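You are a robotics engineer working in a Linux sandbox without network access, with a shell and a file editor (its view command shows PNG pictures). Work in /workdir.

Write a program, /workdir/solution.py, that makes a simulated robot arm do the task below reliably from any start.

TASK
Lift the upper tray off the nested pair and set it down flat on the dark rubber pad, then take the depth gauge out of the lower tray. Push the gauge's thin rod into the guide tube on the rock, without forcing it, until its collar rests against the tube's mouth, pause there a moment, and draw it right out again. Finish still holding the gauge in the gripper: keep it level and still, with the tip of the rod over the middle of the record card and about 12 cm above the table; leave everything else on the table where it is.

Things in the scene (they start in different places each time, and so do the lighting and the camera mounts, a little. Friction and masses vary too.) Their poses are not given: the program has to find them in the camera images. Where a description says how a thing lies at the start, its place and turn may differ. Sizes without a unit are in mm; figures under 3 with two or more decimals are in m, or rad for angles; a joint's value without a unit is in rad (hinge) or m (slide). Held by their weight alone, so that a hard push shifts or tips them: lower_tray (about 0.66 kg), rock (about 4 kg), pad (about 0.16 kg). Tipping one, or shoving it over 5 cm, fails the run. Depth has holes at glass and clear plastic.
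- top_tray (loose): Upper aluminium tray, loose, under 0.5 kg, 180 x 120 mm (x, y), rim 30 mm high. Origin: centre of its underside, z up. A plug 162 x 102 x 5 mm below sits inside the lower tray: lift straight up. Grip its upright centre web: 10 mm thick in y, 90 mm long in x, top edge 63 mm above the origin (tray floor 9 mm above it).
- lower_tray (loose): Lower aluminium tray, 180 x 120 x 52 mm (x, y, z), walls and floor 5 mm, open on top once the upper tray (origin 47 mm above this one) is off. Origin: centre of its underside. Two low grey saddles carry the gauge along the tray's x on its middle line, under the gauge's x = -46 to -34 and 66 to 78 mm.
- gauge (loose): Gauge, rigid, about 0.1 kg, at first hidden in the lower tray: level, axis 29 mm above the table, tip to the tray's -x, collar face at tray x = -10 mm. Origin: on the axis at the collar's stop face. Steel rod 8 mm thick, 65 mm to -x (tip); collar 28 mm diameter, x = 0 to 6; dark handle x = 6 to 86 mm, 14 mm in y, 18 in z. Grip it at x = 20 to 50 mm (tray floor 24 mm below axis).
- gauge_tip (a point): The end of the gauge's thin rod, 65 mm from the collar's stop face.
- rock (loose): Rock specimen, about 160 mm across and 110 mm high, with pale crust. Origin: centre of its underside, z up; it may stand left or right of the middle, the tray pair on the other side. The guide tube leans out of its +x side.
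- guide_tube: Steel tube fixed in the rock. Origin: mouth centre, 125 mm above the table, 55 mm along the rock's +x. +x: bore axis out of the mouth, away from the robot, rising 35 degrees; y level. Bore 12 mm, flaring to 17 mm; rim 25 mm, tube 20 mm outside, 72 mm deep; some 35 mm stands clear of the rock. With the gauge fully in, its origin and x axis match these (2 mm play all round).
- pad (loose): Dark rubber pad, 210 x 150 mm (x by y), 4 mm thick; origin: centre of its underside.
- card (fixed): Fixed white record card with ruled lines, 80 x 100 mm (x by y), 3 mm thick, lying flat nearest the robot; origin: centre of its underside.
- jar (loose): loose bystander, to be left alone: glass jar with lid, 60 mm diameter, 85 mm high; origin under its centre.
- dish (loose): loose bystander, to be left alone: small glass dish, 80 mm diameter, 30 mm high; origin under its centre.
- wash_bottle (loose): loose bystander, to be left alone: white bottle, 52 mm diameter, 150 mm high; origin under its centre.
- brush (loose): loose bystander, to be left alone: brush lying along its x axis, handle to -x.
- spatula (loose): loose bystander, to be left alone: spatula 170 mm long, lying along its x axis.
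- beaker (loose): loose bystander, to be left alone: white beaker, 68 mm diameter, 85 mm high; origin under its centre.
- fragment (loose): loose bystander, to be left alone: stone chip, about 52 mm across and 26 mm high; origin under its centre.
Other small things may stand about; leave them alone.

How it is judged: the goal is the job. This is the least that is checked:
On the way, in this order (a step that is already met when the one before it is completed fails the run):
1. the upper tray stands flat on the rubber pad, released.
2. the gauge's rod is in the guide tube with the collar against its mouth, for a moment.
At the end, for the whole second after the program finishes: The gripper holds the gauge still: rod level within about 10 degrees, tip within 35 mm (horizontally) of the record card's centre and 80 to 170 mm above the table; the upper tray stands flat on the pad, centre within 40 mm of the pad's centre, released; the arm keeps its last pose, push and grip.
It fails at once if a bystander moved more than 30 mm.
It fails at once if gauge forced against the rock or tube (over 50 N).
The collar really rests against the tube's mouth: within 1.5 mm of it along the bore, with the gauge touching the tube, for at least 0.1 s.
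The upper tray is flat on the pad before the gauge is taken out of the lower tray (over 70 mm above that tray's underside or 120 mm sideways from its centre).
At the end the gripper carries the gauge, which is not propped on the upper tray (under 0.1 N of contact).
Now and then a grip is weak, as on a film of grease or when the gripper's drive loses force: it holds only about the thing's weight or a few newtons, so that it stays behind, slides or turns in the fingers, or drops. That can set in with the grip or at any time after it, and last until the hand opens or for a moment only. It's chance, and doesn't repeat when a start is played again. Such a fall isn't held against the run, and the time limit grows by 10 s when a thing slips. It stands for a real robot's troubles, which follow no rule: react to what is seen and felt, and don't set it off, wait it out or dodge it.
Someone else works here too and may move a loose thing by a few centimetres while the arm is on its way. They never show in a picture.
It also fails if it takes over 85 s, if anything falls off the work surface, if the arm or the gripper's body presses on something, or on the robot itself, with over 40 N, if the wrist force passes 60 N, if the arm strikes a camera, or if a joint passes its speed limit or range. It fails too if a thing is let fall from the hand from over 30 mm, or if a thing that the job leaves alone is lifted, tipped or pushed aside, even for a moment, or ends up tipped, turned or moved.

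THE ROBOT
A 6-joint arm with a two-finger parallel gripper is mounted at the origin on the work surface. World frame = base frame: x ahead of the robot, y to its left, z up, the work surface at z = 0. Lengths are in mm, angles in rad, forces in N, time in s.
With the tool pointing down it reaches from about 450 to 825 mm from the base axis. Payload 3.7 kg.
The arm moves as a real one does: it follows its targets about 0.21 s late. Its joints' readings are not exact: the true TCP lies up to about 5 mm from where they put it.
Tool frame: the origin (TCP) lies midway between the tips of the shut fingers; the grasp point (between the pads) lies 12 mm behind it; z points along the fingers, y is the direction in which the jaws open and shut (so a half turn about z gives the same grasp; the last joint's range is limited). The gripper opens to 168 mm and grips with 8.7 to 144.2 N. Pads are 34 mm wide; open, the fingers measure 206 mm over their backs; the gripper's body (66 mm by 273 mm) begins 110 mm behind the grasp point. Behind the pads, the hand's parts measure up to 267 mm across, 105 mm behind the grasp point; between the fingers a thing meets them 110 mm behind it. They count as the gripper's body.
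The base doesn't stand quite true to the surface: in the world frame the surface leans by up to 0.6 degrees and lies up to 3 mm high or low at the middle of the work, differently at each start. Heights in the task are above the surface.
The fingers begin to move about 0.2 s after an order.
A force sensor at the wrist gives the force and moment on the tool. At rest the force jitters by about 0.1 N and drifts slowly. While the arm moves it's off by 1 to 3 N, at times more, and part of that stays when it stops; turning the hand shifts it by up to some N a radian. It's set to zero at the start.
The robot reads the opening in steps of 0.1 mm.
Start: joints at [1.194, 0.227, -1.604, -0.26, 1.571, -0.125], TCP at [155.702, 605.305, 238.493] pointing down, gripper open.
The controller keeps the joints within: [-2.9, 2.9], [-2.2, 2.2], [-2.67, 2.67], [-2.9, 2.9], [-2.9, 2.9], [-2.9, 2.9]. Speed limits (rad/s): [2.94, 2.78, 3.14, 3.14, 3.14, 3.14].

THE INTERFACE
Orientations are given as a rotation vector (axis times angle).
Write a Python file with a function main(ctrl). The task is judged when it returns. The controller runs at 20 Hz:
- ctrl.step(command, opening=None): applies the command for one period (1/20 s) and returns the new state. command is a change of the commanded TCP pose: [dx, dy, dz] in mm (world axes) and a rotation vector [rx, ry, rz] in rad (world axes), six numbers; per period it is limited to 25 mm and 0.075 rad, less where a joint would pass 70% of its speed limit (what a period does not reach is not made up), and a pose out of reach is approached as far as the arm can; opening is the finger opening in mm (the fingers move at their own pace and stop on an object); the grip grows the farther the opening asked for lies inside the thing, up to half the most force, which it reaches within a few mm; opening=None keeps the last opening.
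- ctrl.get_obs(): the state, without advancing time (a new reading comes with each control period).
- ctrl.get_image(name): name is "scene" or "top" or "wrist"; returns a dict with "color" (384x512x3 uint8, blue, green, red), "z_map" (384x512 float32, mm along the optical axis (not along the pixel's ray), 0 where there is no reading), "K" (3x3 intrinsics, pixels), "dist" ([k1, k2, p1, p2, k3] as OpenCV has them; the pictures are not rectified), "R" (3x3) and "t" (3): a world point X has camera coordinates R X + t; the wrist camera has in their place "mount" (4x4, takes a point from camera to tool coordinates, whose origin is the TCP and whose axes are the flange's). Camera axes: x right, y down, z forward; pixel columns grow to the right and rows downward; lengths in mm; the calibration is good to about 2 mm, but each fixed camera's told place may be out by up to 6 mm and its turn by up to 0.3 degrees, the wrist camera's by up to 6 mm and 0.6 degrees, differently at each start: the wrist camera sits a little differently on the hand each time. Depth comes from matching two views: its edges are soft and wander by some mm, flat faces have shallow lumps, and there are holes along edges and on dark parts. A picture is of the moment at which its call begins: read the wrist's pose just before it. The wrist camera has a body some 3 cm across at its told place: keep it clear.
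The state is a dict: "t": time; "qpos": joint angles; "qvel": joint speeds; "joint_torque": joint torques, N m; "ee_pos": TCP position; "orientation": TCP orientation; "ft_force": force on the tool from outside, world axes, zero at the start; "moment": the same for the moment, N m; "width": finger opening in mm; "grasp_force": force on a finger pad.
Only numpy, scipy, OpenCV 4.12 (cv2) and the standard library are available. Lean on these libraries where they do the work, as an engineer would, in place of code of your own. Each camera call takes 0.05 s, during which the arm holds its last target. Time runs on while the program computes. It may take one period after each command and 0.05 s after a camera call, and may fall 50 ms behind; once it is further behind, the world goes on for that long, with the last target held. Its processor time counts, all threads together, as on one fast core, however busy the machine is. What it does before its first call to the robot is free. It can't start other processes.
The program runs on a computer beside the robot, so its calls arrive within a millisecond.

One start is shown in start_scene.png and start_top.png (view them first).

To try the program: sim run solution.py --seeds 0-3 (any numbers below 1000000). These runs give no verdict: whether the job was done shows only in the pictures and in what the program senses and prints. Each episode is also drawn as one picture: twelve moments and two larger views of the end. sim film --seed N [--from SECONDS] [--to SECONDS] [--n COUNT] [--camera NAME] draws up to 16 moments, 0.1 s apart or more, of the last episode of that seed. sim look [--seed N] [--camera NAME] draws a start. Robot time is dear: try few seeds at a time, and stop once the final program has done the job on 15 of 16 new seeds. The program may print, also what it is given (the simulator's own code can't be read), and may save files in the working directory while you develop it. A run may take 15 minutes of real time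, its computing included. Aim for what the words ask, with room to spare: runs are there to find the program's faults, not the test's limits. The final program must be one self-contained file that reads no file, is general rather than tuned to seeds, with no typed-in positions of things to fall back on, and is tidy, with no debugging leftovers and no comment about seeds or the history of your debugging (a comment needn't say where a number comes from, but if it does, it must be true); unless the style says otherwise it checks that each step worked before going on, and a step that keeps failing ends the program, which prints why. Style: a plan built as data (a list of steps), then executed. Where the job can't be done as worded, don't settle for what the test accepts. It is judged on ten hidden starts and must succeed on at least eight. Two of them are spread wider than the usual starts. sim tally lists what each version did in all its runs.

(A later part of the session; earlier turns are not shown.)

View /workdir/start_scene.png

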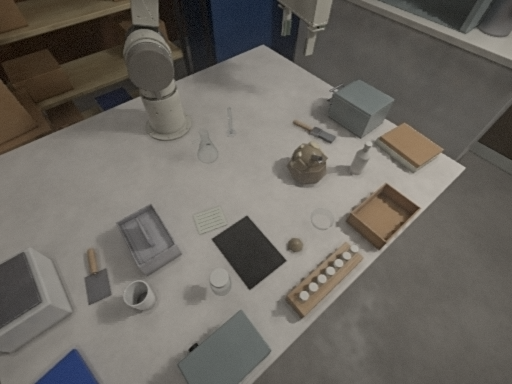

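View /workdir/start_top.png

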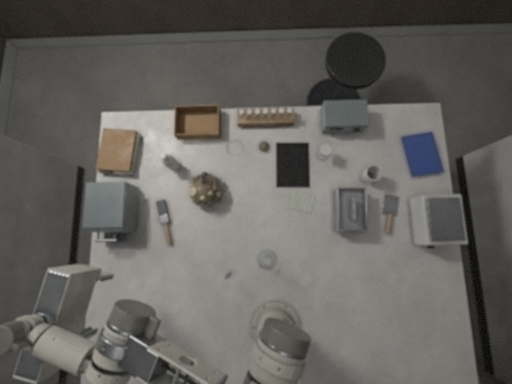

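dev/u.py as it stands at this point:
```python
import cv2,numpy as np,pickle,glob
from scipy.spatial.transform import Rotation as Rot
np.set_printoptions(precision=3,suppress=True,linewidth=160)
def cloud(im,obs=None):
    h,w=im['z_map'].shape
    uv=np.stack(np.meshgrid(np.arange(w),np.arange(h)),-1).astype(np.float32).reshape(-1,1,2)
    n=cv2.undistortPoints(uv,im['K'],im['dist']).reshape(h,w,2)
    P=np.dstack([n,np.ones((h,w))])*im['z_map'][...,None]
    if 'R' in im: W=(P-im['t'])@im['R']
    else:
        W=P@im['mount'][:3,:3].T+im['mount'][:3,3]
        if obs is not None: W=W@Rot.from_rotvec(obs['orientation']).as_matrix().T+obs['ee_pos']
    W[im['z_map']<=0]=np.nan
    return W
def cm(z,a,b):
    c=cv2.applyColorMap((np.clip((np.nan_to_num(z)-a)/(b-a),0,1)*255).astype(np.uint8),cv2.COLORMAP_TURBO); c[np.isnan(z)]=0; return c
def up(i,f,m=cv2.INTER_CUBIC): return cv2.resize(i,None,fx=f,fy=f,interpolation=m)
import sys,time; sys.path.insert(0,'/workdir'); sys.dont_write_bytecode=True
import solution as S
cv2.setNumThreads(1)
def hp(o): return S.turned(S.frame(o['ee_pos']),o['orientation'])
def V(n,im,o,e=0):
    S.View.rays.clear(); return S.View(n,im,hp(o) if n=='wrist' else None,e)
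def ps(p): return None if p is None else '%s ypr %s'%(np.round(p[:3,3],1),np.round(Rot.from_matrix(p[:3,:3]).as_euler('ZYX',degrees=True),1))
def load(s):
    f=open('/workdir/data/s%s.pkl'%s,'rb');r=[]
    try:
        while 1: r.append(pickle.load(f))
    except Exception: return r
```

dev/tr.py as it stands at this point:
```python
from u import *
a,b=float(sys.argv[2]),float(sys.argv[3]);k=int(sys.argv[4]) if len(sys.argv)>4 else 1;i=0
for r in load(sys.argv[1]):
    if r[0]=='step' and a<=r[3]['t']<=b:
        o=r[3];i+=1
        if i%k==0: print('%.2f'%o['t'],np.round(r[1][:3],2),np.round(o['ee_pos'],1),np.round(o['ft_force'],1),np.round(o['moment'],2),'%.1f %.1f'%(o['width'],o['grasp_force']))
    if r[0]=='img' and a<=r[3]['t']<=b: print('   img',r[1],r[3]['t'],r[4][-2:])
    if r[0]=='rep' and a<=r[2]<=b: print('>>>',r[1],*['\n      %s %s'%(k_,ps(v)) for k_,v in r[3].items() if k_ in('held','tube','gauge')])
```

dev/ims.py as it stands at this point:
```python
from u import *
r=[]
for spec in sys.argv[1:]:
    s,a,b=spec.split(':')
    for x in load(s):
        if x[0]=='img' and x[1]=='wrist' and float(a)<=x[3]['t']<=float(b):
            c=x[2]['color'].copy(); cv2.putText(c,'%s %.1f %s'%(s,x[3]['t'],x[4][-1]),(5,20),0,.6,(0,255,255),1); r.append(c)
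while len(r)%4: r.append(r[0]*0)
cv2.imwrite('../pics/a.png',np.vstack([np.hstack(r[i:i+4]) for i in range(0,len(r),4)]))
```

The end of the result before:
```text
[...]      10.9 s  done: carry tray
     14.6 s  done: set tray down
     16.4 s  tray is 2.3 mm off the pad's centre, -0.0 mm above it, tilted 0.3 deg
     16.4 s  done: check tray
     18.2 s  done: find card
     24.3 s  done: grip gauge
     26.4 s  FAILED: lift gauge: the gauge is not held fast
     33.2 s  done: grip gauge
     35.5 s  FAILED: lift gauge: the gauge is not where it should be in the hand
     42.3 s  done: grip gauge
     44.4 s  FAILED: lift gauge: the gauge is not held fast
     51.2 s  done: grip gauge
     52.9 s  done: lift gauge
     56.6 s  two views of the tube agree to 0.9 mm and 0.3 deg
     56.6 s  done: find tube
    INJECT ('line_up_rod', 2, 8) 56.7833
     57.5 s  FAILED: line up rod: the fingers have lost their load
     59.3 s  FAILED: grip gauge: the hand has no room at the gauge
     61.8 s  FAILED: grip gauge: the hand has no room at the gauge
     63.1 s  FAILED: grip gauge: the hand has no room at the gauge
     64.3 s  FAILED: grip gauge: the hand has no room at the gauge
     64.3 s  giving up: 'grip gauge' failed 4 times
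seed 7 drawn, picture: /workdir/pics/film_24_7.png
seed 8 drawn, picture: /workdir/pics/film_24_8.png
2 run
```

```bash
cd /workdir/dev; python3 - <<'E'
from u import *
for s in (6,7,8):
    print(s,[(round(r[3]['t'],2),round(np.linalg.norm(r[3]['ft_force']))) for r in load(s) if r[0]=='step' and np.linalg.norm(r[3]['ft_force'])>15])
E
python3 tr.py 8 23.8 26.6 2; python3 tr.py 7 47.8 50 2; python3 ims.py 7:33:50 8:21:60
```

View /workdir/pics/a.png

```text
6 [(56.98, 44), (57.02, 53), (57.08, 40), (57.12, 21)]
7 [(49.14, 46), (49.19, 81)]
8 [(13.82, 23), (13.88, 32), (13.93, 25)]
23.87 [0. 0. 0.] [488.5 209.3  18.4] [-0.4  0.9  0.2] [ 0.13 -0.7  -0.01] 40.0 0.0
23.97 [0. 0. 0.] [488.4 209.3  18.3] [-0.4  1.   0.2] [ 0.13 -0.7  -0.01] 30.4 0.0
24.07 [0. 0. 0.] [488.4 209.3  18.3] [-0.3  1.   0.2] [ 0.13 -0.7  -0.01] 15.5 0.0
24.17 [0. 0. 0.] [488.4 209.2  18.3] [-0.3  1.   0.4] [ 0.14 -0.69 -0.02] 13.7 72.1
24.27 [0. 0. 0.] [488.4 209.2  18.3] [-0.3  1.1  0.3] [ 0.15 -0.69 -0.02] 13.7 72.1
>>> done: grip gauge 
      gauge [458.  203.   29.2] ypr [11.2 -0.1  0. ] 
      tube [ 523.  -333.4  128.9] ypr [ -0.5 -35.    0. ] 
      held [-32.8   0.   -3.2] ypr [  0.  15. 180.]
24.37 [0.   0.   0.93] [488.4 209.2  18.3] [-0.4  1.3  0.4] [ 0.18 -0.69 -0.03] 13.9 26.8
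24.47 [0.   0.   2.89] [488.4 209.2  18.3] [0.6 1.2 0.3] [ 0.15 -0.84 -0.02] 13.9 26.1
24.57 [0.   0.   2.07] [486.8 208.8  19. ] [-0.7  1.  -2.2] [ 0.14 -0.76 -0.02] 13.9 26.0
24.67 [0.   0.   0.11] [487.  208.9  23.3] [-0.1  0.9 -1.8] [ 0.14 -0.76 -0.01] 13.9 26.0
24.77 [0. 0. 0.] [488.6 209.3  28.2] [-0.5  0.5  0. ] [ 0.15 -0.78 -0.02] 13.9 26.0
24.87 [0. 0. 0.] [489.  209.4  30.1] [-0.1  1.  -0.2] [ 0.14 -0.78 -0.01] 13.9 26.0
24.97 [0. 0. 0.] [488.4 209.2  30. ] [-0.1  1.1 -0.9] [ 0.13 -0.76 -0.02] 13.9 26.0
   img wrist 25.0167 ['lift_gauge', 'check_held_gauge']
25.12 [ 0.    0.   -0.07] [488.3 209.2  30. ] [-0.2  1.1 -0.9] [ 0.15 -0.78 -0.02] 13.9 26.0
25.22 [ 0.    0.   -1.15] [488.3 209.2  30.1] [-0.1  1.1 -0.8] [ 0.14 -0.78 -0.02] 13.9 26.0
25.32 [ 0.    0.   -1.41] [488.4 209.2  30. ] [-0.3  1.  -0.7] [ 0.12 -0.73 -0.01] 13.9 26.0
25.42 [ 0.    0.   -1.41] [489.4 209.5  29. ] [ 0.2  0.9 -0.2] [ 0.15 -0.79 -0.01] 13.9 26.0
25.52 [ 0.    0.   -1.41] [489.2 209.5  26.2] [-0.2  1.5 -1.1] [ 0.13 -0.77 -0.01] 13.9 26.0
25.62 [ 0.    0.   -0.55] [488.6 209.3  22.9] [-0.4  1.2 -1. ] [ 0.13 -0.78 -0.01] 13.9 26.0
25.72 [0. 0. 0.] [488.2 209.2  20.1] [-0.1  0.8 -1.2] [ 0.14 -0.78 -0.02] 13.9 26.0
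25.82 [0. 0. 0.] [488.1 209.2  18.7] [-0.3  1.  -1.1] [ 0.14 -0.78 -0.02] 13.9 26.0
25.92 [0. 0. 0.] [488.3 209.2  18.5] [-0.2  1.  -0.8] [ 0.14 -0.77 -0.02] 13.9 26.0
26.02 [0. 0. 0.] [488.5 209.3  18.6] [-0.3  1.  -0.6] [ 0.14 -0.78 -0.01] 13.9 26.0
26.12 [0. 0. 0.] [488.5 209.3  18.5] [-0.4  1.1 -0.7] [ 0.14 -0.77 -0.02] 13.9 26.0
26.22 [0. 0. 0.] [488.5 209.3  18.5] [-0.3  1.2 -0.8] [ 0.15 -0.77 -0.02] 13.9 26.0
26.32 [0. 0. 0.] [488.5 209.3  18.4] [-0.3  1.   0.3] [ 0.12 -0.7  -0.01] 23.5 0.0
26.42 [0. 0. 0.] [488.5 209.3  18.4] [-0.2  1.1  0.3] [ 0.12 -0.71 -0.01] 34.2 0.0
>>> FAILED: lift gauge: the gauge is not held fast 
      gauge [458.  203.   29.2] ypr [11.2 -0.1  0. ] 
      tube [ 523.  -333.4  128.9] ypr [ -0.5 -35.    0. ] 
      held [-32.5   0.   -2.7] ypr [  0.   14.9 180. ]
26.52 [0.   0.   1.32] [488.5 209.3  18.3] [-0.2  1.   0.3] [ 0.13 -0.7  -0.01] 35.8 0.0
47.89 [ 0.79  1.62 -5.97] [621.5 491.2  72.5] [-0.9 -0.5  1. ] [-0.57  0.21  0.  ] 27.0 0.0
47.99 [ 0.63  1.29 -4.74] [622.9 493.3  65.2] [-1.5 -0.9  0.6] [-0.55  0.17 -0.01] 27.0 0.0
48.09 [ 0.16  0.33 -1.23] [623.4 495.9  53.4] [-0.7  0.2 -0.4] [-0.52  0.2  -0.01] 27.0 0.0
48.19 [0. 0. 0.] [623.  497.8  42.7] [-1.1  0.6 -1.3] [-0.55  0.23 -0.  ] 27.0 0.0
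48.29 [0. 0. 0.] [623.4 499.   38.5] [-0.9 -0.1 -1.2] [-0.57  0.24  0.  ] 27.0 0.0
48.39 [ 0.06  0.15 -0.77] [624.7 499.9  39.7] [-1.1  0.1  0.5] [-0.52  0.19 -0.01] 27.0 0.0
48.49 [ 0.17  0.44 -2.21] [625.7 500.5  40.8] [-0.8 -0.   0.2] [-0.55  0.23 -0.  ] 27.0 0.0
48.59 [ 0.17  0.44 -2.23] [626.3 501.1  40. ] [-0.8 -0.4  1.1] [-0.54  0.22 -0.01] 27.0 0.0
48.69 [ 0.17  0.44 -2.23] [626.3 501.6  36. ] [-0.5  0.7 -0.3] [-0.54  0.22 -0.01] 27.0 0.0
48.79 [ 0.17  0.44 -2.23] [626.1 502.2  30.4] [-1.  -0.5 -0.1] [-0.55  0.23 -0.  ] 27.0 0.0
48.89 [ 0.17  0.44 -2.23] [626.5 503.   25.8] [-1.  -0.9  1.3] [-0.59  0.21 -0.01] 27.0 0.3
48.99 [ 0.13  0.33 -1.68] [626.6 503.8  21.1] [-0.7 -0.8  0.1] [-0.57  0.24 -0.01] 27.0 0.0
49.09 [ 0.01  0.02 -0.1 ] [626.8 504.7  16.8] [-0.9 -0.3 -0.3] [-0.59  0.25 -0.  ] 27.0 0.1
49.19 [-0.4  -1.03  3.16] [627.7 505.4  15.3] [-46.4 -33.8  57.7] [-8.65 12.41  0.62] 27.2 29.5
```

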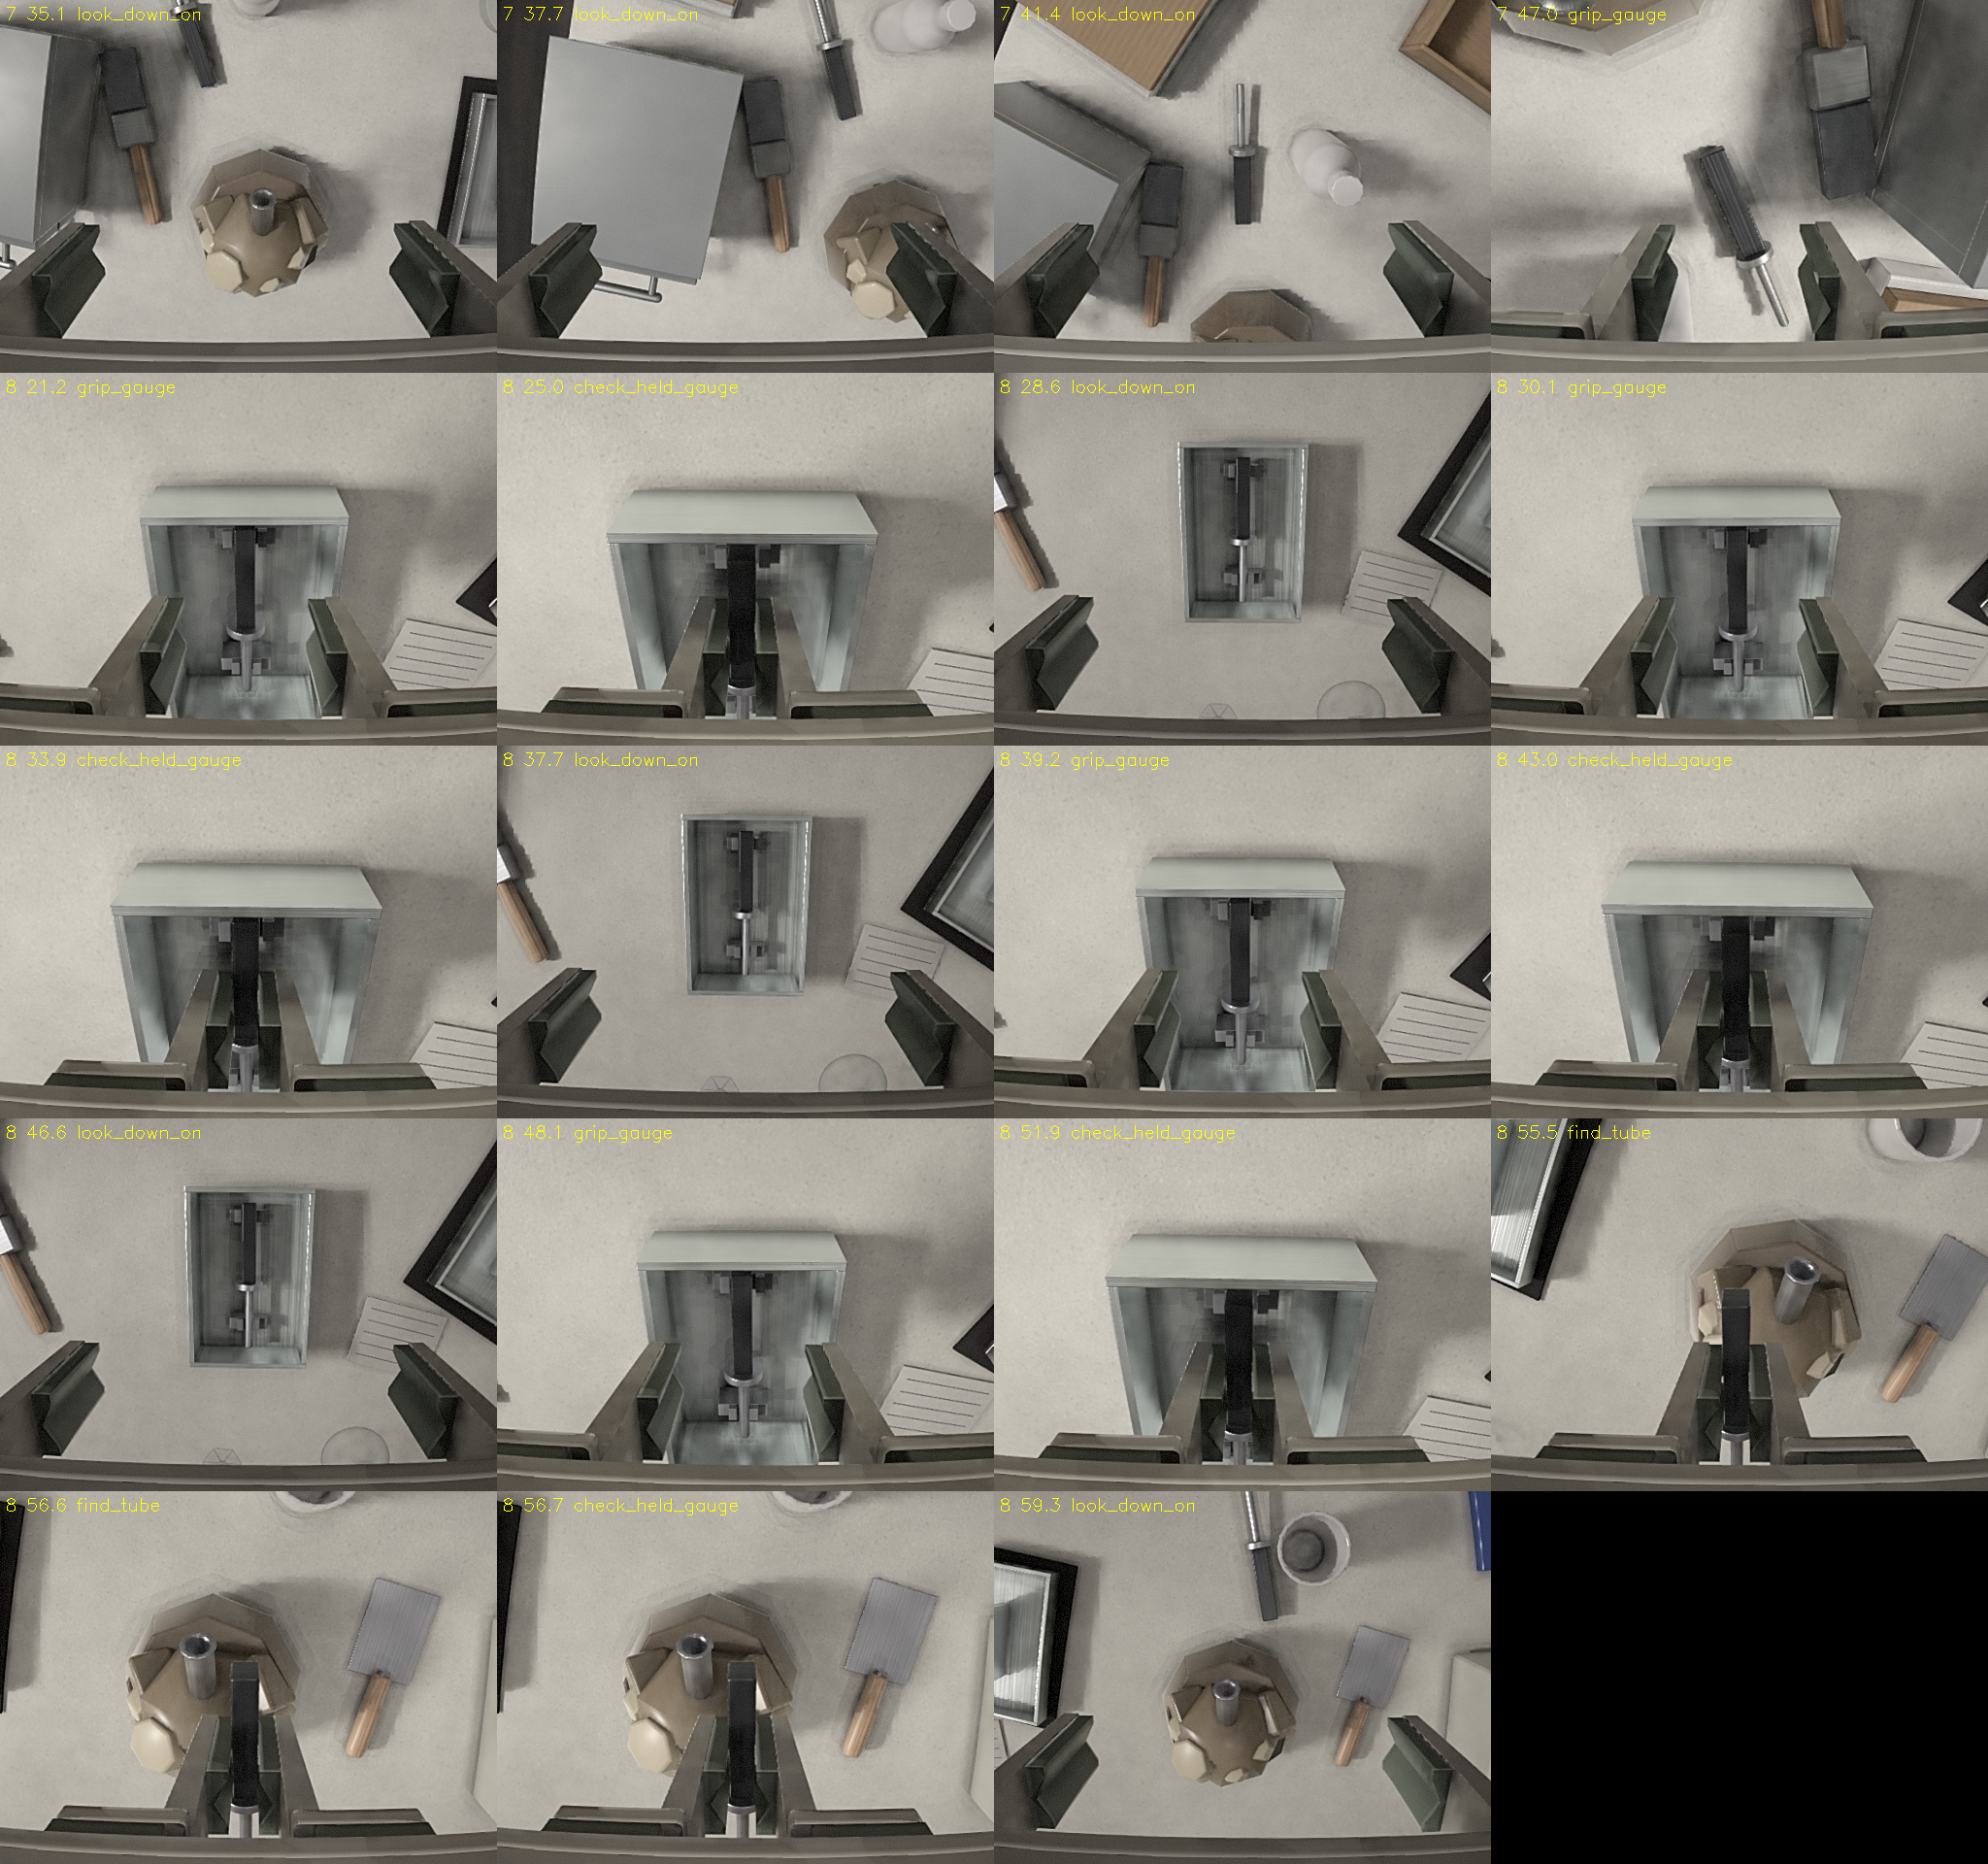

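```bash
cd /workdir/dev; python3 tr.py 6 56.3 57.3 2; python3 tr.py 8 13.2 14.1 2; cat > h.py <<'E'
from u import *
def plot(P,lim,s=5):
    im=np.full((int((lim[3]-lim[2])*s),int((lim[1]-lim[0])*s),3),255,np.uint8)
    u=((P[:,0]-lim[0])*s).astype(int);v=((P[:,2]-lim[2])*s).astype(int);m=(u>=0)&(v>=0)&(u<im.shape[1])&(v<im.shape[0]);im[v[m],u[m]]=0
    return im
R=[]
L=load(8); e=[r for r in L if r[0]=='rep'][1][4]
for r in L:
    if r[0]=='rep': k=r[3]
    if r[0]=='img' and 'check_held_gauge' in r[4]:
        v=V('wrist',r[2],r[3],e); print(r[3]['t'],r[3]['grasp_force'],ps(k['held']),ps(S.locate_held_gauge(v,k['held'],14)))
        P=v.tool_points; R.append(plot(P[abs(P[:,1])<4],(-80,80,-50,40)))
cv2.imwrite('../pics/a.png',np.vstack([np.hstack(R[:2]),np.hstack(R[2:4])]))
E
python3 h.py
```

View /workdir/pics/a.png

```text
56.38 [ 0.    0.   -0.76] [567.8 -53.5  17.5] [ 0.3 -0.4 -0.9] [-0.1  -0.81  0.02] 13.7 72.1
56.48 [ 0.    0.   -0.76] [567.7 -53.4  15.9] [ 0.2 -0.5 -0.9] [-0.1  -0.8   0.01] 13.7 72.1
56.58 [ 0.    0.   -0.76] [567.6 -53.4  14.3] [ 0.3 -0.8 -0.9] [-0.11 -0.8   0.02] 13.7 72.1
56.67 [ 0.    0.   -0.76] [567.7 -53.4  12.9] [ 0.3 -0.6 -0.9] [-0.11 -0.8   0.03] 13.7 72.1
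56.77 [ 0.    0.   -0.76] [567.7 -53.4  11.4] [ 0.6 -0.6 -1.2] [-0.1  -0.81  0.03] 13.7 72.1
56.88 [ 0.    0.   -0.76] [567.7 -53.4   9.9] [ 0.7 -0.8 -1. ] [-0.11 -0.81  0.02] 13.7 72.1
56.98 [0.2  0.46 3.95] [567.9 -53.5   8.8] [-20.7   4.4  38.3] [ 1.57  7.36 -0.15] 13.7 91.9
57.08 [0. 0. 0.] [567.9 -53.5   8.8] [-21.1   4.4  33.5] [ 1.58  7.06 -0.14] 13.7 89.4
57.17 [0. 0. 0.] [567.8 -53.5   9.1] [-5.9  1.4 10.5] [ 0.55  1.57 -0.05] 13.7 77.9
57.27 [0. 0. 0.] [567.7 -53.5   9.2] [-1.5  0.6  6.2] [ 0.27  0.11 -0.03] 13.7 75.8
13.28 [ 0.    0.   -0.25] [573.7 -68.9  38.6] [-0.1  1.6 -3.2] [-0.01 -0.   -0.01] 9.8 72.1
13.38 [ 0.    0.   -0.25] [573.7 -68.9  38.1] [-0.2  1.5 -3.1] [-0.02  0.01 -0.01] 9.8 72.1
13.47 [ 0.    0.   -0.25] [573.7 -68.9  37.7] [-0.2  1.2 -3. ] [-0.02 -0.   -0.02] 9.8 72.1
13.57 [ 0.    0.   -0.25] [573.7 -68.9  37.1] [-0.2  1.4 -2.9] [-0.01 -0.01 -0.02] 9.8 72.1
13.68 [ 0.    0.   -0.25] [573.7 -68.9  36.7] [-0.2  1.6 -3.1] [-0.02 -0.   -0.01] 9.8 72.1
13.78 [ 0.    0.   -0.25] [573.8 -69.   36.2] [-1.3  1.7  0.2] [0.11 0.59 0.  ] 9.8 72.1
13.88 [0. 0. 0.] [573.8 -69.   36.1] [-18.9   6.1  24.9] [ 1.35  5.59 -0.04] 9.8 72.1
13.97 [0. 0. 0.] [573.9 -69.   36.1] [-4.   1.7  4.6] [ 0.2   1.57 -0.02] 9.8 72.1
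   img wrist 14.025 ['set_tray_down', 'check_held_tray']
25.0167 26.03964239358902 [-32.8   0.   -3.2] ypr [  0.  15. 180.] [-32.5   0.   -2.7] ypr [  0.   14.9 180. ]
33.9167 2.542724311351776 [-32.8   0.   -3.2] ypr [  0.  15. 180.] None
43.0333 17.800544500350952 [-32.8   0.   -3.2] ypr [  0.  15. 180.] [-32.8   0.   -2.8] ypr [  0.   14.8 180. ]
51.9333 72.08399176597595 [-32.8   0.   -3.2] ypr [  0.  15. 180.] [-32.6   0.   -2.9] ypr [  0.   14.7 180. ]
56.6833 72.08237528800964 [-32.6   0.   -2.9] ypr [  0.   14.7 180. ] [-32.8   0.   -2.9] ypr [  0.   14.7 180. ]
```

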